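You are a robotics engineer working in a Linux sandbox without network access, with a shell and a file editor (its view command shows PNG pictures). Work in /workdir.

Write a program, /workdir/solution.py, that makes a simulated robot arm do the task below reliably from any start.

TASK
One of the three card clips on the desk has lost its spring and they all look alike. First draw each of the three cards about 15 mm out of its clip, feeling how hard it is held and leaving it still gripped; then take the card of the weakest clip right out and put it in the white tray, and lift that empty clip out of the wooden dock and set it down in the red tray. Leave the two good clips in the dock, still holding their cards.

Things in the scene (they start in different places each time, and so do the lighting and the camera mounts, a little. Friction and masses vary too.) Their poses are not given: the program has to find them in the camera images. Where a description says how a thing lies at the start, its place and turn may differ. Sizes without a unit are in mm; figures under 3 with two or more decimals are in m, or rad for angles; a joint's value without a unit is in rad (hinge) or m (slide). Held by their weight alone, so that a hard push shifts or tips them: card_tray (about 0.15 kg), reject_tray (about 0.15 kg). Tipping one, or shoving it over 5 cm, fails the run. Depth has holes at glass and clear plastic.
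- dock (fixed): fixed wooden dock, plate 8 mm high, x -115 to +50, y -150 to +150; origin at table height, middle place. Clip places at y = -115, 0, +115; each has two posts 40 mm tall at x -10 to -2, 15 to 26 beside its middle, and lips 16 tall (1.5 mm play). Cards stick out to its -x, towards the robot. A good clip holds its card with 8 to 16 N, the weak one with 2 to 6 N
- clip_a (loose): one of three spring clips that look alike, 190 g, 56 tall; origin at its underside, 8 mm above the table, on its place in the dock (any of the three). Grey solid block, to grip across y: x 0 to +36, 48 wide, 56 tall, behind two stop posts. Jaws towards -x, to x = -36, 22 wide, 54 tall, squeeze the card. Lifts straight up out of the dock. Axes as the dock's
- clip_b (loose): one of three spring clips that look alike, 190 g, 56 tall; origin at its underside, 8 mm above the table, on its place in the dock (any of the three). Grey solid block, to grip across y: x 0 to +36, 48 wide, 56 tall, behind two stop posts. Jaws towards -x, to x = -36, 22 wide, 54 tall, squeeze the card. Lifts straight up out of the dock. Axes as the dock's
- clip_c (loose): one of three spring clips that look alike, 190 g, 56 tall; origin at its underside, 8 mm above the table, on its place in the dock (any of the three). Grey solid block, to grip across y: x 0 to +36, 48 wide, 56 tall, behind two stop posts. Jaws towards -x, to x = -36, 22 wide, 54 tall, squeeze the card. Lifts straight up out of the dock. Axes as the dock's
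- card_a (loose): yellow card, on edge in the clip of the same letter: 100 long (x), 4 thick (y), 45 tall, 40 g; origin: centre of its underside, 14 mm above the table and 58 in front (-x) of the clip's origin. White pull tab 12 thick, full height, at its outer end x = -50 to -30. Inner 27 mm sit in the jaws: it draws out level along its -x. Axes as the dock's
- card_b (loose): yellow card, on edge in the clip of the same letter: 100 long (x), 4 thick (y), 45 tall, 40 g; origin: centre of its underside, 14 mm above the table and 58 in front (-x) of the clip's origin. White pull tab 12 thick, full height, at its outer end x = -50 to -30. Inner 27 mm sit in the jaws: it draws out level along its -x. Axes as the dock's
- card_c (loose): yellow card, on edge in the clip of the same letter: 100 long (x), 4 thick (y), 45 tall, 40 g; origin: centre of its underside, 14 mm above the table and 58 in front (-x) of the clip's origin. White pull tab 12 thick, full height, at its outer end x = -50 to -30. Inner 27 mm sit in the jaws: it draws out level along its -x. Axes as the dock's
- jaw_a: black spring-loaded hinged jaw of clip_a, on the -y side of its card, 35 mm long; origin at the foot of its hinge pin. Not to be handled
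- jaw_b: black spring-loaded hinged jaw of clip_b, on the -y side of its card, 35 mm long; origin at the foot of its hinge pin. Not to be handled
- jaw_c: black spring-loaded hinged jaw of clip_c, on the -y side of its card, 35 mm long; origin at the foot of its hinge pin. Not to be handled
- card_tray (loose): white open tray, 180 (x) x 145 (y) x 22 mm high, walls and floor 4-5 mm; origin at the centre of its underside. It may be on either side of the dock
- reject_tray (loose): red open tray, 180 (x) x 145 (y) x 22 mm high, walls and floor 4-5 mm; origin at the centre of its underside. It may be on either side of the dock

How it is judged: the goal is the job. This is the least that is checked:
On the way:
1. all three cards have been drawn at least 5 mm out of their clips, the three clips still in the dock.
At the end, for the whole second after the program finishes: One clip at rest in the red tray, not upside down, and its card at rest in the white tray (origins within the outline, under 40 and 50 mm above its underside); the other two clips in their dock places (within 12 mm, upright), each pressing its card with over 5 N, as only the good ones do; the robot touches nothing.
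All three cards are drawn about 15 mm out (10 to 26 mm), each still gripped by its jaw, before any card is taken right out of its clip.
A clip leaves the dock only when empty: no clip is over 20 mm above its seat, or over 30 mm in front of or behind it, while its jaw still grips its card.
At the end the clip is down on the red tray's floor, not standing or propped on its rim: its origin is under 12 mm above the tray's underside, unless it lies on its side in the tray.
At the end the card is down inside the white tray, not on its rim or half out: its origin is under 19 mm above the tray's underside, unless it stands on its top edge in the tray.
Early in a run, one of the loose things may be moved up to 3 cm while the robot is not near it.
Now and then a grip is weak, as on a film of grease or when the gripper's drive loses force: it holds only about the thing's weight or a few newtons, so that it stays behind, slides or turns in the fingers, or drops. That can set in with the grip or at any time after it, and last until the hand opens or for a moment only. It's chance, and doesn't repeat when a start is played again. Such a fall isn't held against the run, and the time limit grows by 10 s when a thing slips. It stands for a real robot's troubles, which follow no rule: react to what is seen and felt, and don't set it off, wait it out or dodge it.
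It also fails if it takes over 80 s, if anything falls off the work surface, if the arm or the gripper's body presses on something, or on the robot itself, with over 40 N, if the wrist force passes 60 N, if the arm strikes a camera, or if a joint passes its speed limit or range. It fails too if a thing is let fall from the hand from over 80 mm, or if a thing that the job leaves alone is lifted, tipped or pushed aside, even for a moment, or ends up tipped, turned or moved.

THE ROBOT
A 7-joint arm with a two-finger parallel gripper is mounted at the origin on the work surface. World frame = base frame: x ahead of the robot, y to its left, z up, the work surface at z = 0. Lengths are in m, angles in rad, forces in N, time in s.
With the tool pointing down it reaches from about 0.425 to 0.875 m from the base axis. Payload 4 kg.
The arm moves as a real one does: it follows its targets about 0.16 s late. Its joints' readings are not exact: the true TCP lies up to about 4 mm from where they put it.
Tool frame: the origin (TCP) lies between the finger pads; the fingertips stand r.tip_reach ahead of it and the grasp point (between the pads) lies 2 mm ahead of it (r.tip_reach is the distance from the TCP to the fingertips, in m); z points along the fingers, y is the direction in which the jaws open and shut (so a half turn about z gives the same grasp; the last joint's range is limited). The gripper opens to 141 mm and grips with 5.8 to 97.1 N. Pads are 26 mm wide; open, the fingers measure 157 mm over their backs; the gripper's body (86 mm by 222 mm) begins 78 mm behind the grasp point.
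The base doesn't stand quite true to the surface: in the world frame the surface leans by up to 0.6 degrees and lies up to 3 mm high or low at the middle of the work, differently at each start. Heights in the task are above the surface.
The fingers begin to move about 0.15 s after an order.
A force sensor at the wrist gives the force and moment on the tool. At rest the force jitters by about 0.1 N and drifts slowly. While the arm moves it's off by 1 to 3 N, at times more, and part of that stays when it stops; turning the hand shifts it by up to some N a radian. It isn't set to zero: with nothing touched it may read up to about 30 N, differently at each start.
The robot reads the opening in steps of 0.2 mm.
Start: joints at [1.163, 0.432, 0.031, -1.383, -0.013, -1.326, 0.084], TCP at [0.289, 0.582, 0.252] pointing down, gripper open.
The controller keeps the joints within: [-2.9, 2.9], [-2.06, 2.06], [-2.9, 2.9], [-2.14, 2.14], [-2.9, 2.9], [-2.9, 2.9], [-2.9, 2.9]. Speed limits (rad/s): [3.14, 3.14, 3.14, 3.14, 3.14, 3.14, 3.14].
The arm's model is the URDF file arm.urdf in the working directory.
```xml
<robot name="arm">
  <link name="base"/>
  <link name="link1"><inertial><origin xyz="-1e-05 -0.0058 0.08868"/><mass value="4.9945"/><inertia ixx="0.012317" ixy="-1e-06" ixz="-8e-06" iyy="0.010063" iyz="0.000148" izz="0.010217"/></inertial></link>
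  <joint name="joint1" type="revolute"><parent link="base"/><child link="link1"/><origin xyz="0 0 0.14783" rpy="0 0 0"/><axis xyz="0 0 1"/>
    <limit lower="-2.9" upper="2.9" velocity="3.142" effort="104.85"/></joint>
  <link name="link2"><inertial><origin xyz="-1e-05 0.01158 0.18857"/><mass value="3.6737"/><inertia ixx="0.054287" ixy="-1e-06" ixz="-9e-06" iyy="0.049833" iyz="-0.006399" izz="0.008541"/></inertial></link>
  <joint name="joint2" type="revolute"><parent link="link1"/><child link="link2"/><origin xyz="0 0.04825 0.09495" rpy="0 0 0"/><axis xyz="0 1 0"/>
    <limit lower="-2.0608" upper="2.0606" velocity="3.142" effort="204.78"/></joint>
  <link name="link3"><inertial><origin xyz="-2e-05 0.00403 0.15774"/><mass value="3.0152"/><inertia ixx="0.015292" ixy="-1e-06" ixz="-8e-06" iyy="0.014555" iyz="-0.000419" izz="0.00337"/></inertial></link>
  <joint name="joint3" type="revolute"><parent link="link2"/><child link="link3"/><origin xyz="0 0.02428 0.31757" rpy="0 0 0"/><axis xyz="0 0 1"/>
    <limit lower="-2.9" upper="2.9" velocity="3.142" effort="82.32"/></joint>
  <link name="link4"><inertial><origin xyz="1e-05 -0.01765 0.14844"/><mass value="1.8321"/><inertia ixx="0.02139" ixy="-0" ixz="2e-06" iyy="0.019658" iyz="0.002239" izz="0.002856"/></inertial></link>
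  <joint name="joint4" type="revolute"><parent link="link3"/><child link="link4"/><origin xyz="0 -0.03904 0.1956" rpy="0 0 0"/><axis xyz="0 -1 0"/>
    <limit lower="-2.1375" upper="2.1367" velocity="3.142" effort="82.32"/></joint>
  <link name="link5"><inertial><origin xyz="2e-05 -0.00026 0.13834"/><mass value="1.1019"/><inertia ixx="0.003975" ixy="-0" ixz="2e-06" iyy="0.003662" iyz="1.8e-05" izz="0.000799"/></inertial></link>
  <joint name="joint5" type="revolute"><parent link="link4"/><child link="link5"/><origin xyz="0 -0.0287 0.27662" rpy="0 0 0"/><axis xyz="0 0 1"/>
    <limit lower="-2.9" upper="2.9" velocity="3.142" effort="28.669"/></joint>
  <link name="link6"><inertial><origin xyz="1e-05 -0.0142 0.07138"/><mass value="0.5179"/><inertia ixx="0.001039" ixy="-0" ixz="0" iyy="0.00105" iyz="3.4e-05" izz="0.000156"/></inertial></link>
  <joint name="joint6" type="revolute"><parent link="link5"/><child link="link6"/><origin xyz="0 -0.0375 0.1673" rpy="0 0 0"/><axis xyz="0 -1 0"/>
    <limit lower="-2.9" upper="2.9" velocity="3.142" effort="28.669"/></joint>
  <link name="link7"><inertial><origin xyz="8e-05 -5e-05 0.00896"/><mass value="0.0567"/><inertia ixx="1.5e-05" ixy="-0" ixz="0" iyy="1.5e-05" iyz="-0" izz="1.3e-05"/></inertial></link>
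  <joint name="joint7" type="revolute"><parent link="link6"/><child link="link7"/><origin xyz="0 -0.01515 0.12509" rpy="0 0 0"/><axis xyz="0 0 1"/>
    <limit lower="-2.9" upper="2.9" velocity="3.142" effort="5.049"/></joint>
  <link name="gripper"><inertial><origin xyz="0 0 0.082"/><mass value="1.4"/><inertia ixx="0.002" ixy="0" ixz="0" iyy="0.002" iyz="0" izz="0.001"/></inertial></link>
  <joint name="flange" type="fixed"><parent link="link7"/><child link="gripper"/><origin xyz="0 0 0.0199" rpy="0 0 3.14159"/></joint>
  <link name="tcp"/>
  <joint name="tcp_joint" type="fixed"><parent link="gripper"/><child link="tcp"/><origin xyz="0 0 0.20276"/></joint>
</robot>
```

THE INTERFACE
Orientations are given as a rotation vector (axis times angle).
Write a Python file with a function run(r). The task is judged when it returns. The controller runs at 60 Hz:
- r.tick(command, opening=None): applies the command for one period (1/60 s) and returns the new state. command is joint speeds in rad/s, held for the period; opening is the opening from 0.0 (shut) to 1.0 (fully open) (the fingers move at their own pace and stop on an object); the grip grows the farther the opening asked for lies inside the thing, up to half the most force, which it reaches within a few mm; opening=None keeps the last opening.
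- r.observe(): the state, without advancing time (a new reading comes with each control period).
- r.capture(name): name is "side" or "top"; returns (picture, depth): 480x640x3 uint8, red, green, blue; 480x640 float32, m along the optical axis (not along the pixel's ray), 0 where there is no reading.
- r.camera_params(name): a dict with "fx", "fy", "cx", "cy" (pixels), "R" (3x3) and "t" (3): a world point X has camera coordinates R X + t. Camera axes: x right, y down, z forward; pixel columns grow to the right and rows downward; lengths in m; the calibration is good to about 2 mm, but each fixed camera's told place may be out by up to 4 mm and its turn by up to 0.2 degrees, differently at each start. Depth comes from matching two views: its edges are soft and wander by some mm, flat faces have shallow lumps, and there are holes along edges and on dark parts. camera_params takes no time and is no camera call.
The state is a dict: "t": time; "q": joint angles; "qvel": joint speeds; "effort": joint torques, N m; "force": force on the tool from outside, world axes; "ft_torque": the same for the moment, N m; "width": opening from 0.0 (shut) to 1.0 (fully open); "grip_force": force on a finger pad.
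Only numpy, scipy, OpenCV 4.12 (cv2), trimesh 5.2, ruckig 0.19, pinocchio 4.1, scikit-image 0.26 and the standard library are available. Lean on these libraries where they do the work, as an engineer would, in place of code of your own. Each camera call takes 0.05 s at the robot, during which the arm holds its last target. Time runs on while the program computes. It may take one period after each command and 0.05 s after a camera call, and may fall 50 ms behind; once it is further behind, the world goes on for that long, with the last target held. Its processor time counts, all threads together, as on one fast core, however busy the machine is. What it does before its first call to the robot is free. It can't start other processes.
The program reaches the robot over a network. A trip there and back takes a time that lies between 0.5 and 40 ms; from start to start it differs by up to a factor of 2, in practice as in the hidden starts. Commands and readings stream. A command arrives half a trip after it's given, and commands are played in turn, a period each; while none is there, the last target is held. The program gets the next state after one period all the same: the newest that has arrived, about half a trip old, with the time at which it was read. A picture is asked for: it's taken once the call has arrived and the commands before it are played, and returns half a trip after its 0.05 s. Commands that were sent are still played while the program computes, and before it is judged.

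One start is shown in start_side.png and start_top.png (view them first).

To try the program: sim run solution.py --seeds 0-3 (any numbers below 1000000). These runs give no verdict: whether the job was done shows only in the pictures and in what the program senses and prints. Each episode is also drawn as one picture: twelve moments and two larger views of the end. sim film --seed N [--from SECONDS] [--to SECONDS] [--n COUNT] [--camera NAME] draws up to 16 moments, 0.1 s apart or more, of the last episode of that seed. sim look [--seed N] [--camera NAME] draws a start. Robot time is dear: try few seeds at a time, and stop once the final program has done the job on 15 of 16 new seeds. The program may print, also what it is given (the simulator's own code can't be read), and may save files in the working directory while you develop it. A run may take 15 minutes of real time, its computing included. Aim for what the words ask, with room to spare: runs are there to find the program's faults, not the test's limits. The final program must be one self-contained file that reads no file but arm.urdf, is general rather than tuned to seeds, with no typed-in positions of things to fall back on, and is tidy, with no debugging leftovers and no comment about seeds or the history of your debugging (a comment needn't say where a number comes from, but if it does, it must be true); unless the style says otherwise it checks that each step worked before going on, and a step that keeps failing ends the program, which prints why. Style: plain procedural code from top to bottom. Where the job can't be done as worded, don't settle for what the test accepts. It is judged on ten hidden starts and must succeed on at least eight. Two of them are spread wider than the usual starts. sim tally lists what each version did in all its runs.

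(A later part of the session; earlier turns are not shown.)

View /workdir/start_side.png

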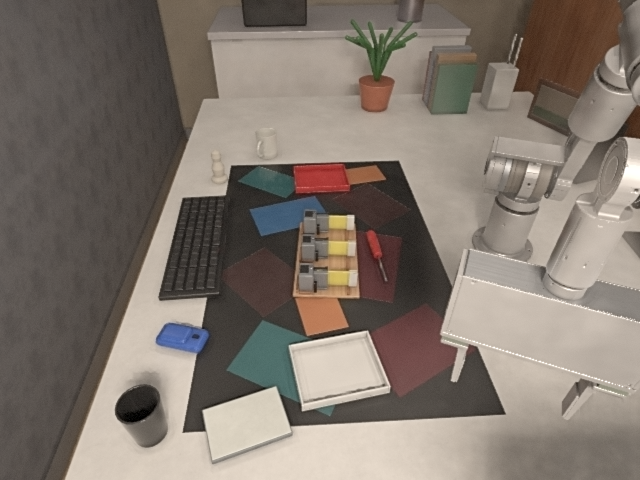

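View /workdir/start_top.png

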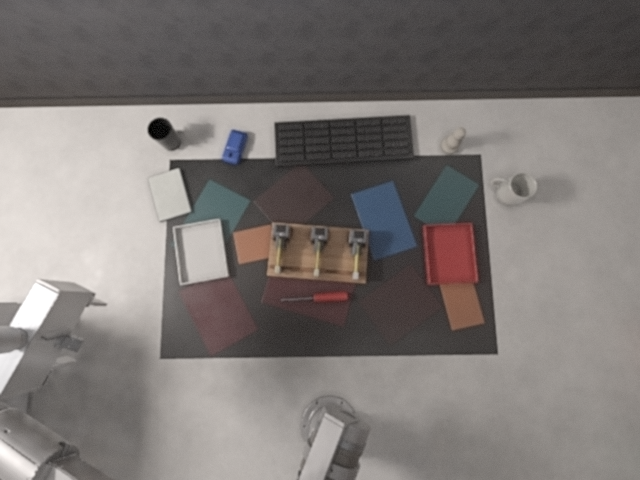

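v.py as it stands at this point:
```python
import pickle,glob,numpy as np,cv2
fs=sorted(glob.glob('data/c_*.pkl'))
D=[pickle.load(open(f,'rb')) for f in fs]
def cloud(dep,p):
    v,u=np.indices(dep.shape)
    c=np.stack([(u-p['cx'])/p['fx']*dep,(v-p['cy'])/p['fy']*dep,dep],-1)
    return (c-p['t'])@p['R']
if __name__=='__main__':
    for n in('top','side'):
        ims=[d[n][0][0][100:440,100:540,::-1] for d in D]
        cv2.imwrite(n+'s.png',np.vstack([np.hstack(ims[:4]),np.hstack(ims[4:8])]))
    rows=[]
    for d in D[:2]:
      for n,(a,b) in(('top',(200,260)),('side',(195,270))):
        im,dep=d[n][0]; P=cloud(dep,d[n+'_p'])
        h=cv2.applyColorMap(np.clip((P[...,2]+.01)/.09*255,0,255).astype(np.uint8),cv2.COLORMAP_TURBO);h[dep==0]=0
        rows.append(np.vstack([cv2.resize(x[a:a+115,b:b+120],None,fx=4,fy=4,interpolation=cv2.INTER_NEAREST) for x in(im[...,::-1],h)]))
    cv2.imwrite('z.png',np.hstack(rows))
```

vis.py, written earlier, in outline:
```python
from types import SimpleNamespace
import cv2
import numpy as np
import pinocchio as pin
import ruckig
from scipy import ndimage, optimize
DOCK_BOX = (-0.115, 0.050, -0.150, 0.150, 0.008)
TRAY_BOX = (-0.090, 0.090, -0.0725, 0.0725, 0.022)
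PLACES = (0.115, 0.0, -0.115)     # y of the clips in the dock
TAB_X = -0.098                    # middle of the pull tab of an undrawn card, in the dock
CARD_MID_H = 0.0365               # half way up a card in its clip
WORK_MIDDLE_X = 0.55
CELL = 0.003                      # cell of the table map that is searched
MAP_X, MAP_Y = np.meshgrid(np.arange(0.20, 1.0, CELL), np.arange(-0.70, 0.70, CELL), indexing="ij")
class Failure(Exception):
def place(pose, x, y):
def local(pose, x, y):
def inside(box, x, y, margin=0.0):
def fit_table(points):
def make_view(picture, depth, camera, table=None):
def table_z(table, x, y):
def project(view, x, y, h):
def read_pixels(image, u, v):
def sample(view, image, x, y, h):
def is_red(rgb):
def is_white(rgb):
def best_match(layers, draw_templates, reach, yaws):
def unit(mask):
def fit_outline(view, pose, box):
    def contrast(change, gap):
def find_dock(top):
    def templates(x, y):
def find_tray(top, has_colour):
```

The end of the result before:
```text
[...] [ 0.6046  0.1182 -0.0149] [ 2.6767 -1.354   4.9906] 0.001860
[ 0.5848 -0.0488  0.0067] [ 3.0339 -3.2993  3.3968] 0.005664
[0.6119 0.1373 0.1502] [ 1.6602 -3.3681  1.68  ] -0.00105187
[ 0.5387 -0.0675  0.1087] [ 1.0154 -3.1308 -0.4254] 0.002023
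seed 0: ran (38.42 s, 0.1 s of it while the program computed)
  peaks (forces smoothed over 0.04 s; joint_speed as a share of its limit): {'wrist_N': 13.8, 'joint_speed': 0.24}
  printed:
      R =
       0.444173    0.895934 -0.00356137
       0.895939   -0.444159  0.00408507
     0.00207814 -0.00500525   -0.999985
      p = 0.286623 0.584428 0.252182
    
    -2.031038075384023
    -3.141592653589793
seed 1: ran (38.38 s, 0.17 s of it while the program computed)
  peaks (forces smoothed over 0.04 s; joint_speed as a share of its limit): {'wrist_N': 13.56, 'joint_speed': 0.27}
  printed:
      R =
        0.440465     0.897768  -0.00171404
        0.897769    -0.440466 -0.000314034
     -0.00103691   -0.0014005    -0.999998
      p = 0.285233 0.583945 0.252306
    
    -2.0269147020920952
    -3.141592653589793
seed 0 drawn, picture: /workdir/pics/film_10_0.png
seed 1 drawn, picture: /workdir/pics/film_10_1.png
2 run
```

```bash
cd /workdir; cat > plot.py <<'E'
import pickle,glob,sys,numpy as np,cv2
def plot(L,dock,t0,t1,name,W=1900):
    L=[l for l in L if t0<=l['t']<=t1]; t=np.array([l['t'] for l in L]); c,s=np.cos(dock[2]),np.sin(dock[2]); R=np.array([[c,s,0],[-s,c,0],[0,0,1]])
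    g=lambda k:np.array([l[k] for l in L])
    F=g('force')@R.T; M=g('ft_torque')@R.T
    pan=[('F',F-F[0]),('M',M-M[0]),('err mm',(g('pos')-g('cmd')[:,:3])@R.T*1e3),('rot mrad',g('rot')@R.T*1e3),('w,grip',np.c_[g('width')*141,g('grip_force')]),('cmd y',((g('cmd')[:,:3]-[dock[0],dock[1],0])@R.T*1e3+57.5)[:,1:2]%115-57.5)]
    ims=[]
    for n,y in pan:
        H=330 if n=='F' else 150; im=np.full((H,W,3),255,np.uint8); lo,hi=y.min(),y.max()
        if n in('err mm','cmd y'): lo,hi=-7,7
        if n=='rot mrad': lo,hi=-15,15
        X=(t-t[0])/(t[-1]-t[0])*(W-50)+45; f=lambda v:H-5-(v-lo)/(hi-lo+1e-9)*(H-10)
        st=10**np.floor(np.log10((hi-lo)/2+1e-9)); st*=1 if (hi-lo)/st<11 else 2
        for v in np.arange(np.ceil(lo/st),hi/st)*st: cv2.line(im,(45,int(f(v))),(W,int(f(v))),(220,)*3); cv2.putText(im,'%.3g'%v,(0,int(f(v))+4),0,.4,(0,0,0))
        for i in range(len(L)):
            if i==0 or L[i]['tag']!=L[i-1]['tag']:
                cv2.line(im,(int(X[i]),0),(int(X[i]),H),(170,)*3)
                if n=='F': cv2.putText(im,L[i]['tag']+' %.0f'%t[i],(int(X[i]),12+12*(i%4)),0,.4,(0,0,0))
        for k in range(y.shape[1]): cv2.polylines(im,[np.c_[X,f(y[:,k])].astype(np.int32)],False,[(0,0,220),(0,150,0),(220,0,0)][k])
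        cv2.putText(im,n,(50,H-8),0,.5,(0,0,0)); im[-1]=0; ims.append(im)
    cv2.imwrite(name,np.vstack(ims))
if __name__=='__main__':
    for i,f in enumerate(sorted(glob.glob('data/e_*'))[-2:]):
        d=pickle.load(open(f,'rb')); plot(d[1],d[0],0,99,'pl%d.png'%i)
E
python plot.py
```

View /workdir/pl0.png

View /workdir/pl1.png

View /workdir/pics/film_10_0.png

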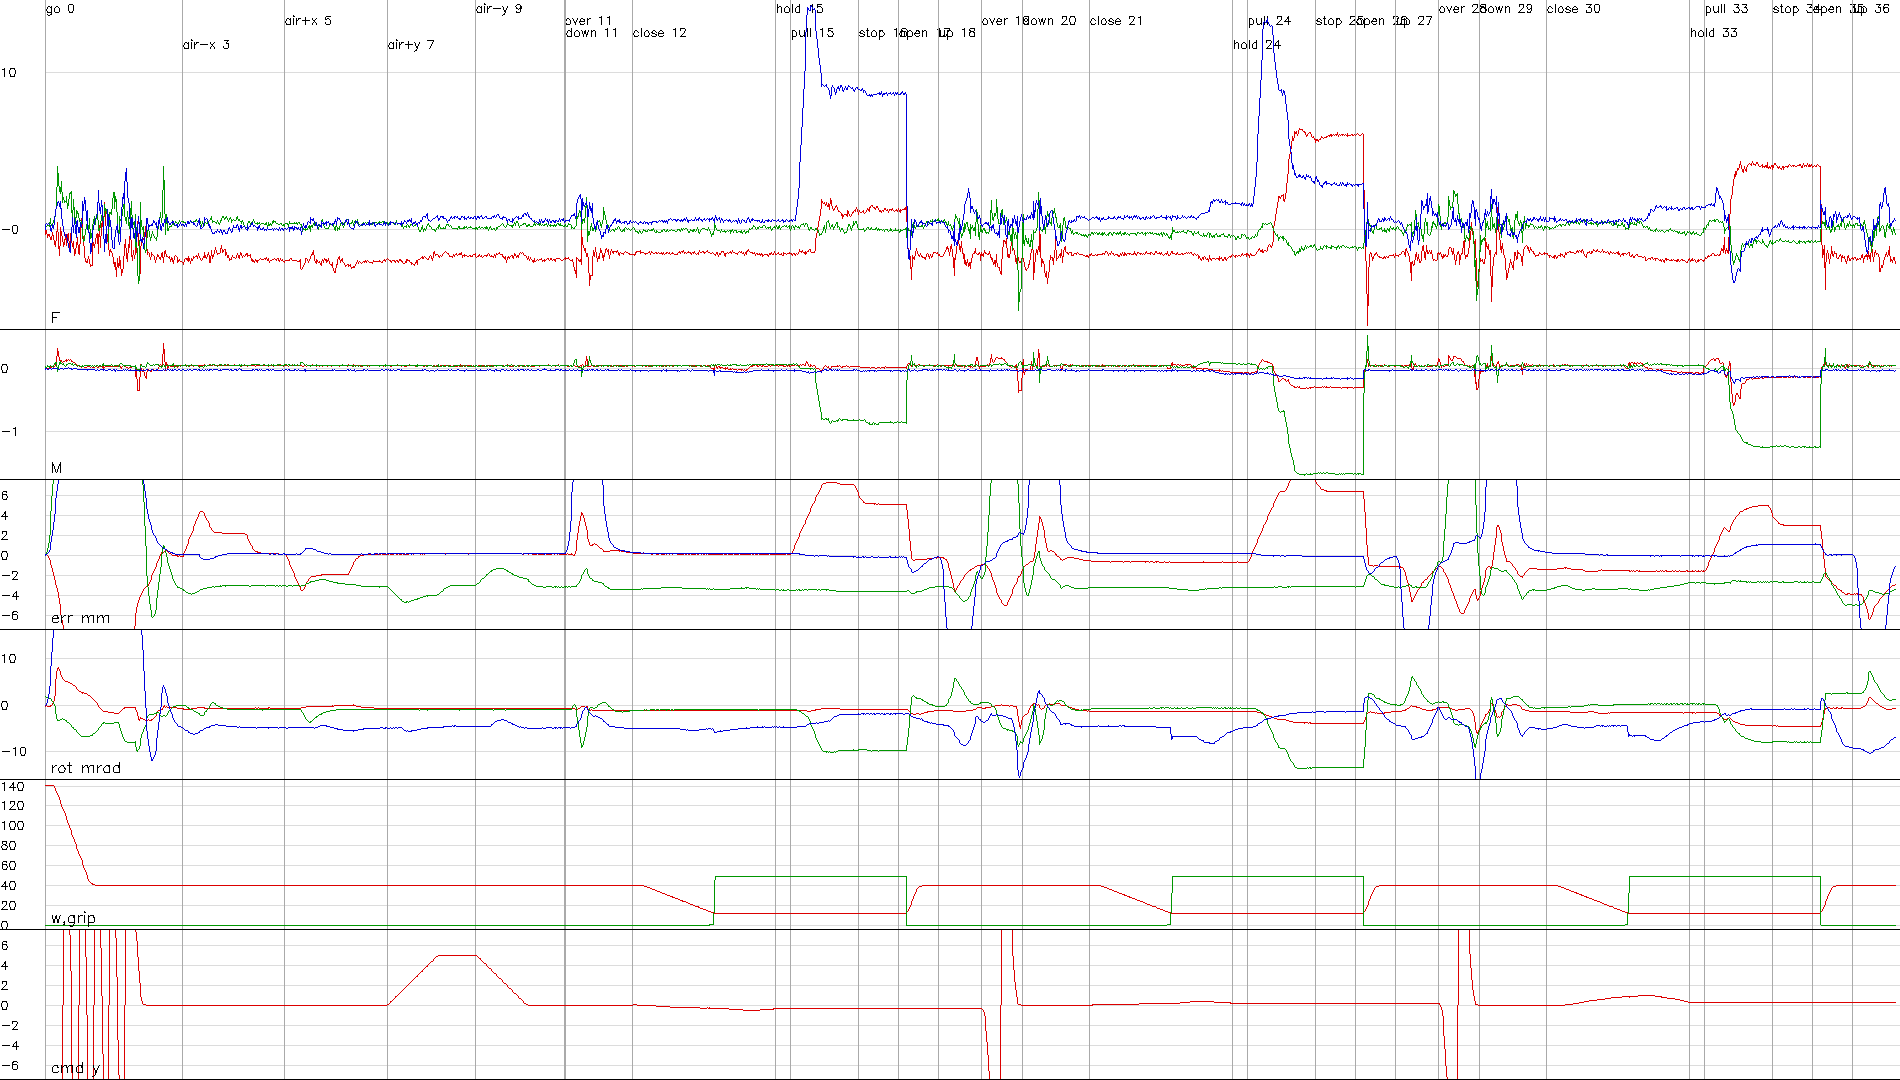

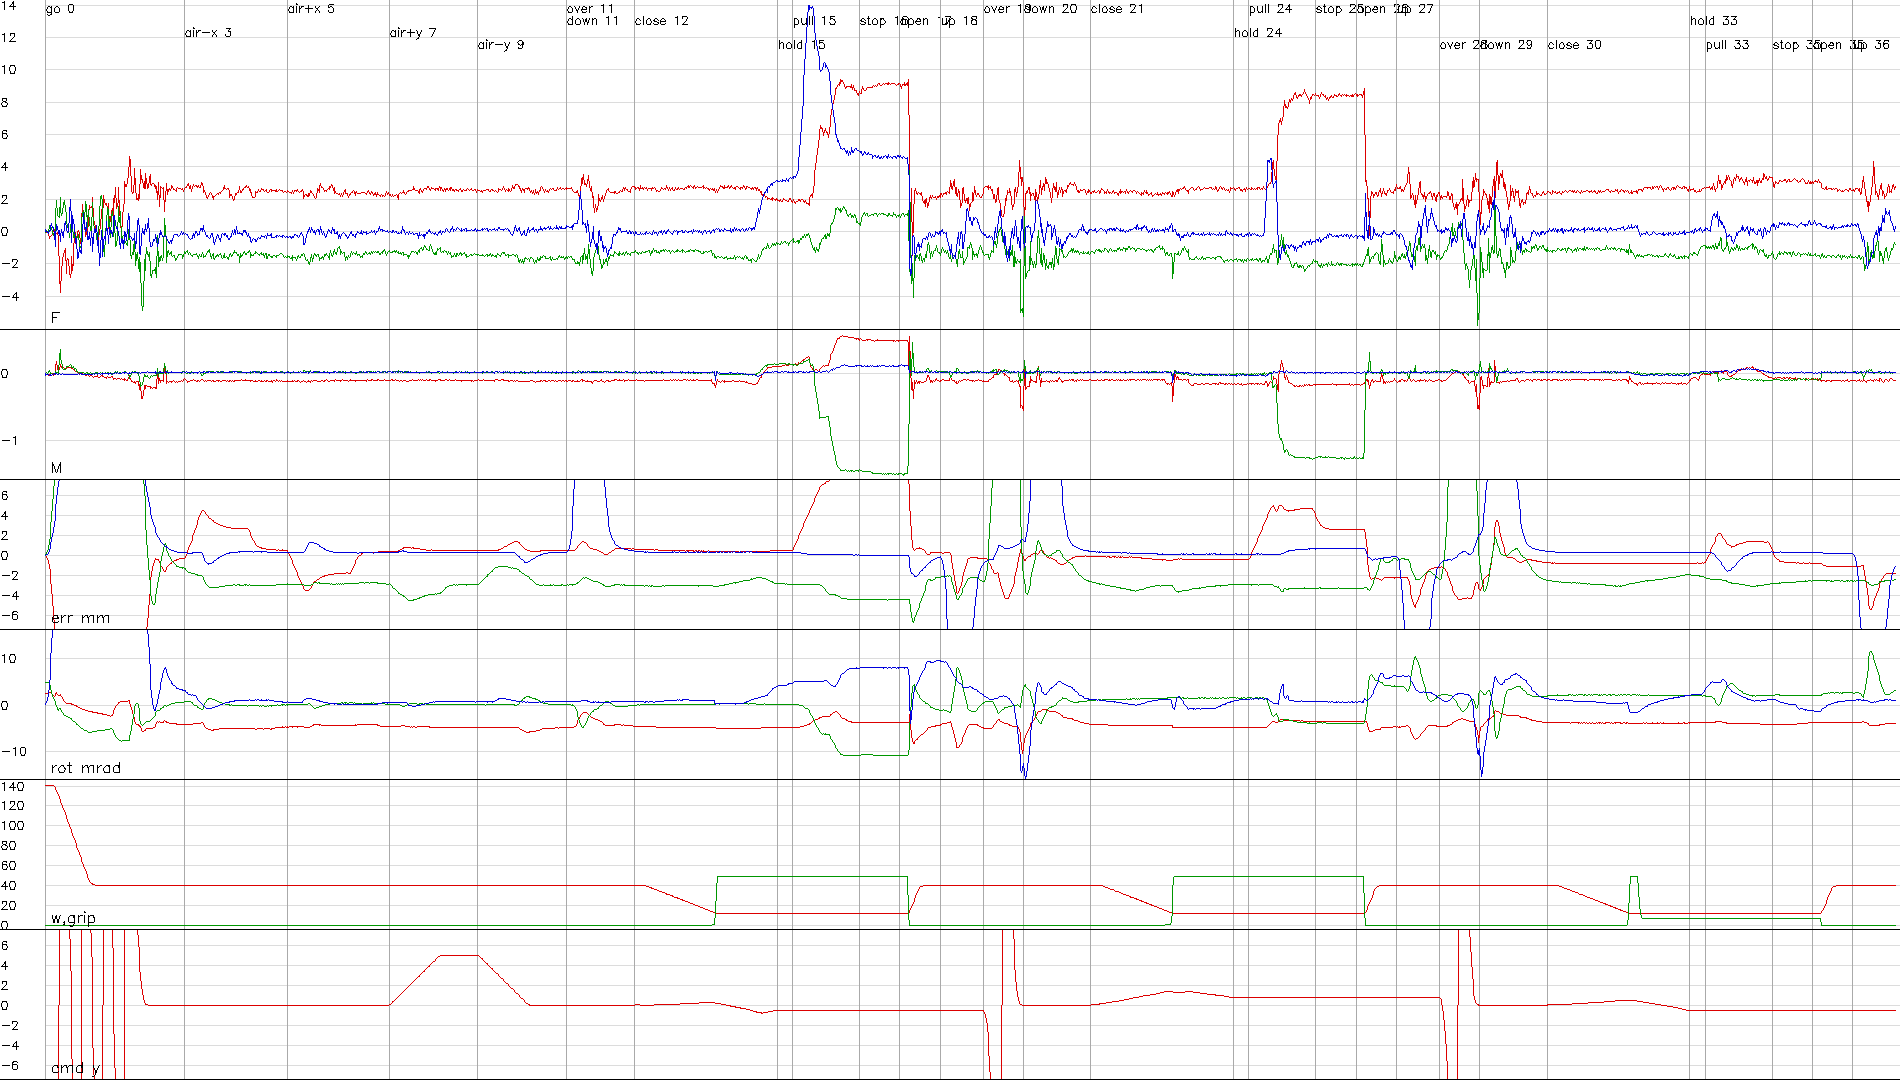

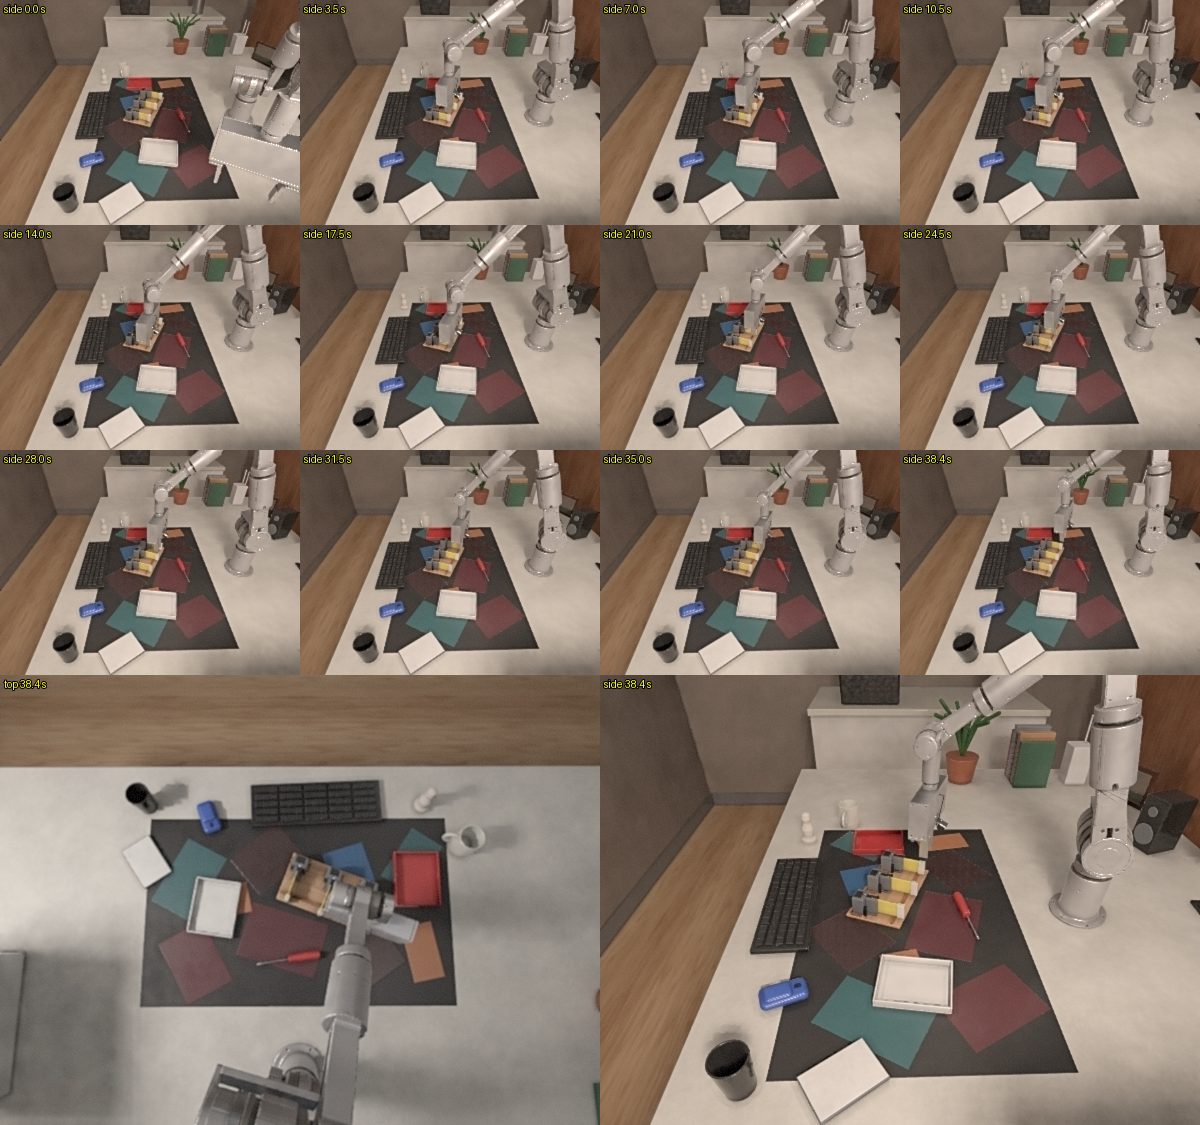

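```bash
cd /workdir; cat >> p_vis.py <<'E'

def yellowness(rgb):
    return (rgb[..., :2].min(-1) - rgb[..., 2]) / (rgb.max(-1) + 1)


def tab_edge(side, dock, y):
    """Dock x of the yellow-to-white edge of the card at a place, or None if it isn't seen."""
    h, x = np.meshgrid(np.linspace(0.028, 0.048, 9), np.arange(-0.135, -0.040, 0.0005), indexing="ij")
    profile = yellowness(sample(side, side.rgb, *place(dock, x, y + 0.006), h)).mean(0)
    rise = np.convolve(profile, np.r_[np.ones(20), -np.ones(20)] / 20, "valid")
    i = rise.argmax()
    return x[0, i + 20] if rise[i] > 0.15 else None

E
cat p_head.py p_vis.py > vis.py
cat > t2.py <<'E'
from v import *; from vis import *; import plot
out=[]
for d in D:
    top=make_view(*d['top'][0],d['top_p']);dk=find_dock(top)
    for k in range(2):
      side=make_view(*d['side'][k],d['side_p']); ds=fit_outline(side,dk,DOCK_BOX)
      print([round(tab_edge(side,ds,y)*1e3,1) for y in PLACES],end=' ')
    print()
for f in sorted(glob.glob('data/e_*')):
    dock,L,s2,t2,side,top,dk,ds=pickle.load(open(f,'rb'))
    s2=make_view(*s2,side.camera,side.table)
    print([round((tab_edge(side,ds,y)-tab_edge(s2,ds,y))*1e3,1) for y in PLACES])
    for a,b in zip([l for l,m in zip(L,L[1:]) if l['tag']=='hold' and m['tag']=='pull'],[l for l,m in zip(L,L[1:]) if l['tag']=='stop' and m['tag']=='open']): print(np.linalg.norm(a['pos']-b['pos'])*1e3,a['width']*141)
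    h,x=np.mgrid[.08:0:-.00025,-.14:.05:.00025]
    out.append(np.vstack([sample(s2,s2.rgb,*place(ds,x,y+.006),h).astype(np.uint8)[...,::-1] for y in PLACES]))
cv2.imwrite('z.png',np.hstack(out))
E
python t2.py
```

View /workdir/z.png

```text
[np.float64(-88.5), np.float64(-88.5), np.float64(-88.5)] 
Traceback (most recent call last):
  File "/workdir/t2.py", line 7, in <module>
    print([round(tab_edge(side,ds,y)*1e3,1) for y in PLACES],end=' ')
                 ~~~~~~~~~~~~~~~~~~~^~~~
TypeError: unsupported operand type(s) for *: 'NoneType' and 'float'
```

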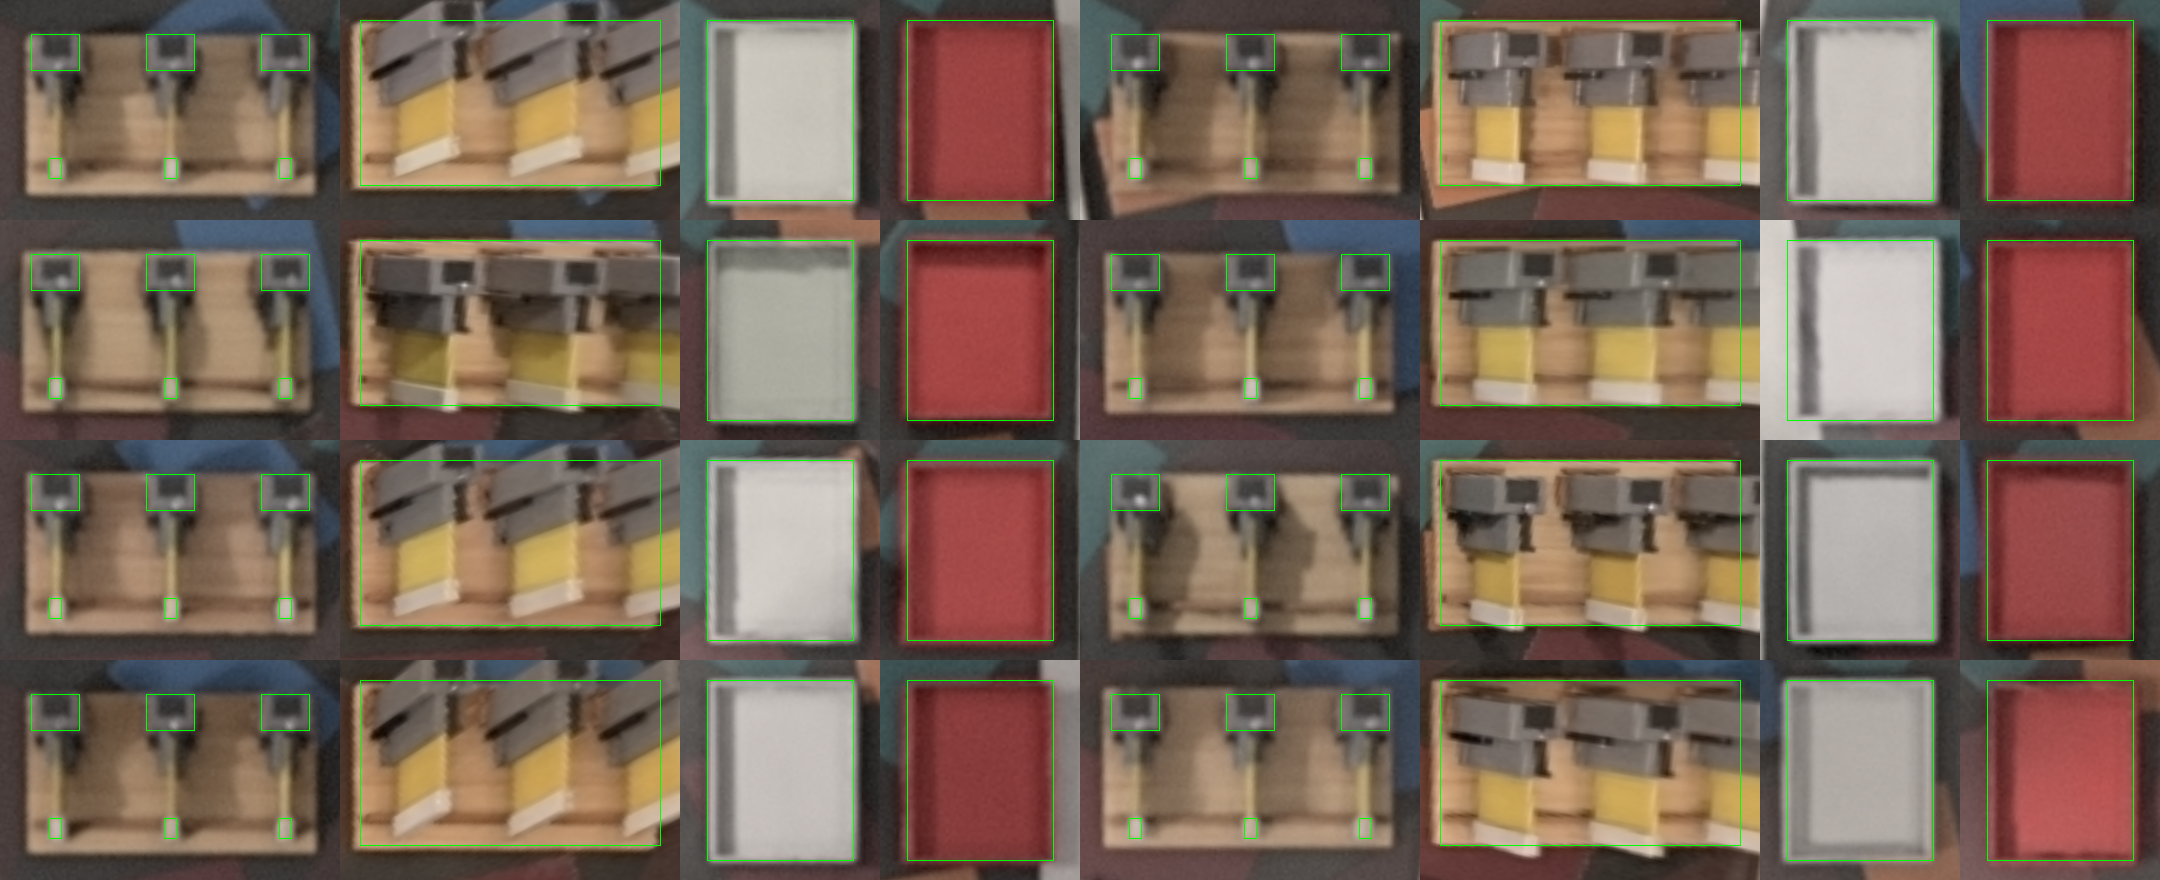

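```bash
cd /workdir; cat > t3.py <<'E'
from v import *
for d in D:
    print([[ (round(c[0].mean(),1),round((c[1]>0).mean(),3)) for c in d[n]] for n in('side','top')])
cv2.imwrite('z.png',np.hstack([cv2.resize(c[0][150:300,220:380,::-1],None,fx=3,fy=3) for c in D[0]['side']]))
E
python t3.py | sed 's/np.float64//g'
```

View /workdir/z.png

```text
[[((118.4), (0.949)), ((118.4), (0.948)), ((118.4), (0.947))], [((125.9), (0.977)), ((125.9), (0.978)), ((125.9), (0.977))]]
[[((118.1), (0.949)), ((118.1), (0.949)), ((118.1), (0.951))], [((119.5), (0.98)), ((119.5), (0.979)), ((119.5), (0.979))]]
[[((117.3), (0.951)), ((117.3), (0.951)), ((117.3), (0.951))], [((128.4), (0.98)), ((128.4), (0.98)), ((128.4), (0.98))]]
[[((118.8), (0.949)), ((118.8), (0.951)), ((118.8), (0.951))], [((126.6), (0.979)), ((126.6), (0.978)), ((126.6), (0.979))]]
[[((118.2), (0.95)), ((118.2), (0.951)), ((118.2), (0.95))], [((122.8), (0.978)), ((122.7), (0.978)), ((122.8), (0.978))]]
[[((121.4), (0.947)), ((121.4), (0.944)), ((121.4), (0.948))], [((130.1), (0.979)), ((130.1), (0.98)), ((130.1), (0.979))]]
[[((116.1), (0.948)), ((116.1), (0.95)), ((116.1), (0.949))], [((128.1), (0.979)), ((128.1), (0.979)), ((128.1), (0.98))]]
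[[((110.8), (0.946)), ((110.8), (0.948)), ((110.8), (0.947))], [((125.9), (0.981)), ((125.9), (0.981)), ((126.0), (0.982))]]
```

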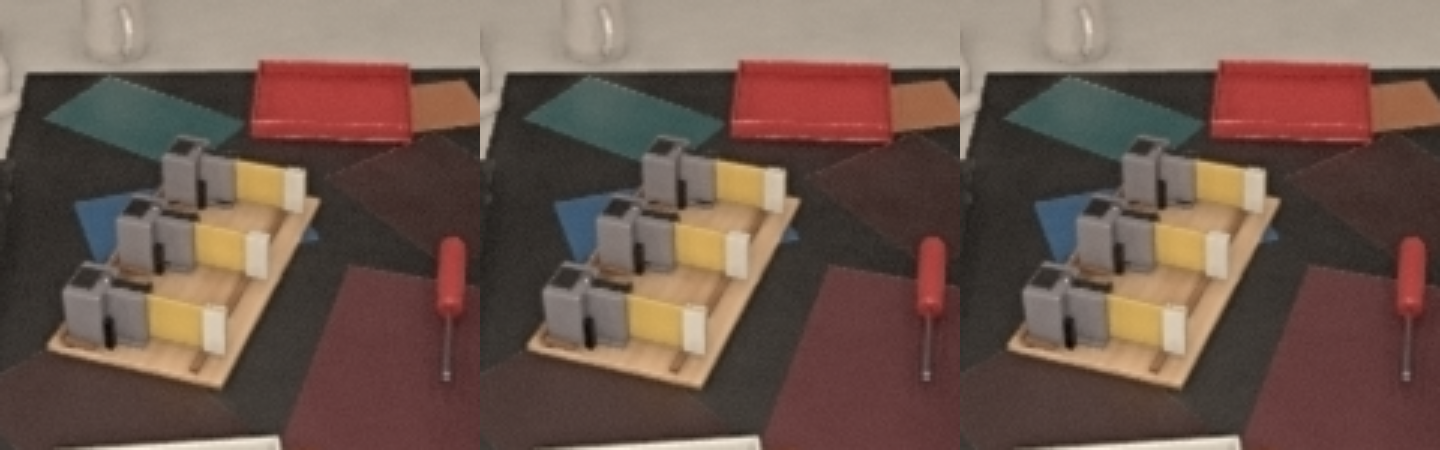

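```bash
cd /workdir; cat > t3.py <<'E'
from v import *; from vis import *
np.set_printoptions(precision=2,suppress=True,linewidth=200)
for d in D:
    top=make_view(*d['top'][0],d['top_p']);dk=find_dock(top)
    for k in range(3):
      side=make_view(*d['side'][k],d['side_p']); ds=fit_outline(side,dk,DOCK_BOX)
      h, x = np.meshgrid(np.linspace(0.028, 0.048, 9), np.arange(-0.135, -0.040, 0.005), indexing="ij")
      print((ds-dk)*1e3,np.array([tab_edge(side,ds,y) or np.nan for y in PLACES])*1e3,yellowness(sample(side, side.rgb, *place(ds, x, 0.006), h)).mean(0))
E
python t3.py
```

```text
[-0.92 -0.96 -3.26] [-88.5 -88.5 -88.5] [0.19 0.18 0.17 0.17 0.17 0.13 0.1  0.1  0.13 0.19 0.3  0.34 0.36 0.36 0.36 0.36 0.36 0.36 0.33]
[-0.82 -0.76 -2.7 ] [-89.  -88.5   nan] [0.19 0.18 0.17 0.18 0.17 0.13 0.1  0.1  0.13 0.2  0.3  0.34 0.36 0.36 0.36 0.36 0.36 0.36 0.33]
[-0.96 -0.99 -3.93] [-89.  -88.5 -88.5] [0.19 0.18 0.17 0.18 0.17 0.14 0.1  0.1  0.13 0.19 0.3  0.34 0.36 0.36 0.36 0.36 0.36 0.36 0.33]
[  2.79 -11.5    1.82] [-87. -87. -88.] [0.07 0.07 0.07 0.09 0.16 0.14 0.11 0.13 0.16 0.22 0.33 0.39 0.41 0.41 0.41 0.42 0.42 0.42 0.39]
[  2.86 -11.76   2.24] [-87.  -87.5 -88. ] [0.07 0.07 0.07 0.09 0.15 0.13 0.11 0.13 0.16 0.22 0.33 0.39 0.41 0.41 0.41 0.42 0.42 0.42 0.39]
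[  2.83 -11.54   0.92] [-87.5 -87.5 -88. ] [0.07 0.07 0.07 0.09 0.15 0.13 0.11 0.13 0.16 0.22 0.33 0.39 0.41 0.41 0.41 0.42 0.42 0.42 0.39]
[-5.71 -4.03  1.89] [-88.  -88.5 -88.5] [0.14 0.19 0.16 0.17 0.18 0.13 0.1  0.09 0.12 0.2  0.31 0.36 0.38 0.39 0.39 0.39 0.39 0.39 0.37]
[-5.89 -3.98 -0.05] [-88. -88. -88.] [0.13 0.18 0.15 0.17 0.17 0.13 0.1  0.1  0.12 0.19 0.31 0.36 0.38 0.39 0.39 0.39 0.39 0.39 0.37]
[-6.06 -4.28 -1.98] [-88.  -88.  -87.5] [0.13 0.18 0.16 0.17 0.17 0.13 0.1  0.09 0.12 0.19 0.31 0.36 0.39 0.39 0.39 0.39 0.39 0.39 0.37]
[2.35 3.41 0.83] [-88.5 -88.5 -88. ] [0.2  0.18 0.19 0.19 0.18 0.14 0.1  0.1  0.13 0.21 0.31 0.35 0.37 0.38 0.38 0.38 0.38 0.37 0.34]
[2.43 3.44 2.17] [-88.5 -88.5 -88. ] [0.2  0.18 0.19 0.19 0.18 0.14 0.1  0.1  0.13 0.21 0.31 0.35 0.37 0.38 0.38 0.38 0.38 0.37 0.34]
[2.39 3.45 1.71] [-88.5 -88.5 -88. ] [0.2  0.19 0.19 0.19 0.18 0.14 0.1  0.11 0.13 0.21 0.31 0.35 0.37 0.38 0.38 0.38 0.38 0.37 0.34]
[ 2.68 -1.35  4.99] [-87.  -87.5 -87.5] [0.04 0.04 0.04 0.06 0.11 0.1  0.08 0.08 0.09 0.16 0.29 0.35 0.37 0.37 0.37 0.37 0.37 0.37 0.36]
[ 2.68 -1.3   6.34] [-87.  -87.5 -87.5] [0.04 0.04 0.04 0.06 0.11 0.1  0.08 0.08 0.09 0.16 0.29 0.35 0.37 0.37 0.37 0.37 0.37 0.37 0.36]
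[ 2.59 -1.36  6.15] [-87.  -87.5 -87.5] [0.04 0.04 0.05 0.06 0.11 0.1  0.08 0.08 0.09 0.16 0.29 0.35 0.37 0.37 0.37 0.37 0.37 0.37 0.36]
[ 3.03 -3.3   3.4 ] [-88. -88. -88.] [0.05 0.07 0.09 0.13 0.18 0.1  0.08 0.08 0.1  0.18 0.31 0.36 0.38 0.39 0.39 0.39 0.39 0.39 0.37]
[ 3.19 -3.33  3.3 ] [-88. -88. -88.] [0.05 0.06 0.09 0.13 0.19 0.09 0.08 0.08 0.1  0.18 0.31 0.36 0.39 0.39 0.39 0.39 0.39 0.39 0.37]
[ 3.05 -3.33  2.39] [-88. -88. -88.] [0.05 0.07 0.09 0.13 0.18 0.09 0.08 0.08 0.1  0.18 0.31 0.36 0.38 0.39 0.39 0.39 0.39 0.39 0.37]
[ 1.66 -3.37  1.68] [-87.  -87.5 -88. ] [0.01 0.02 0.02 0.03 0.08 0.08 0.07 0.08 0.1  0.16 0.31 0.36 0.38 0.38 0.38 0.38 0.37 0.35 0.37]
[ 0.44  4.77 -1.5 ] [-85.5 -86.  -86. ] [0.01 0.01 0.02 0.03 0.07 0.12 0.07 0.08 0.09 0.13 0.26 0.34 0.37 0.37 0.37 0.37 0.37 0.35 0.35]
[ 1.58 -3.37  1.89] [-87.  -87.5 -88. ] [0.02 0.02 0.02 0.02 0.06 0.08 0.06 0.08 0.1  0.16 0.31 0.36 0.38 0.38 0.38 0.38 0.37 0.35 0.37]
[ 1.02 -3.13 -0.43] [-88.  -87.5 -88.5] [0.09 0.09 0.09 0.1  0.15 0.12 0.07 0.09 0.11 0.18 0.3  0.36 0.38 0.39 0.39 0.39 0.39 0.39 0.36]
[ 1.08 -3.05 -0.87] [-88.5 -87.5 -88.5] [0.09 0.09 0.08 0.1  0.15 0.12 0.07 0.09 0.11 0.18 0.31 0.36 0.39 0.39 0.39 0.38 0.39 0.39 0.36]
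[ 0.97 -3.2  -0.76] [-88.  -87.5 -88.5] [0.1  0.1  0.1  0.11 0.15 0.13 0.07 0.09 0.11 0.18 0.3  0.36 0.39 0.39 0.39 0.39 0.39 0.39 0.36]
```

```bash
cd /workdir; sed -i 's/if rise\[i\] > 0.15 else None/if rise[i] > 0.08 and profile[i + 30:i + 50].mean() > 0.25 else None/' p_vis.py; cat p_head.py p_vis.py > vis.py; python t2.py | tail -8; python - <<'E'
import plot,pickle,glob
for i,f in enumerate(sorted(glob.glob('data/e_*'))[-2:]):
    d=pickle.load(open(f,'rb')); plot.plot(d[1],d[0],23,36,'pl%d.png'%i)
E
```

View /workdir/z.png

```text
[np.float64(9.0), np.float64(7.5), np.float64(10.0)]
10.059825310068655 11.92058070025619
7.92943628778537 11.92058070025619
10.523764469133747 11.92058070025619
[np.float64(8.0), np.float64(12.0), np.float64(1.5)]
7.9882053253182 11.703842869342441
11.998627432048123 11.703842869342441
15.040232962132128 11.92058070025619
```

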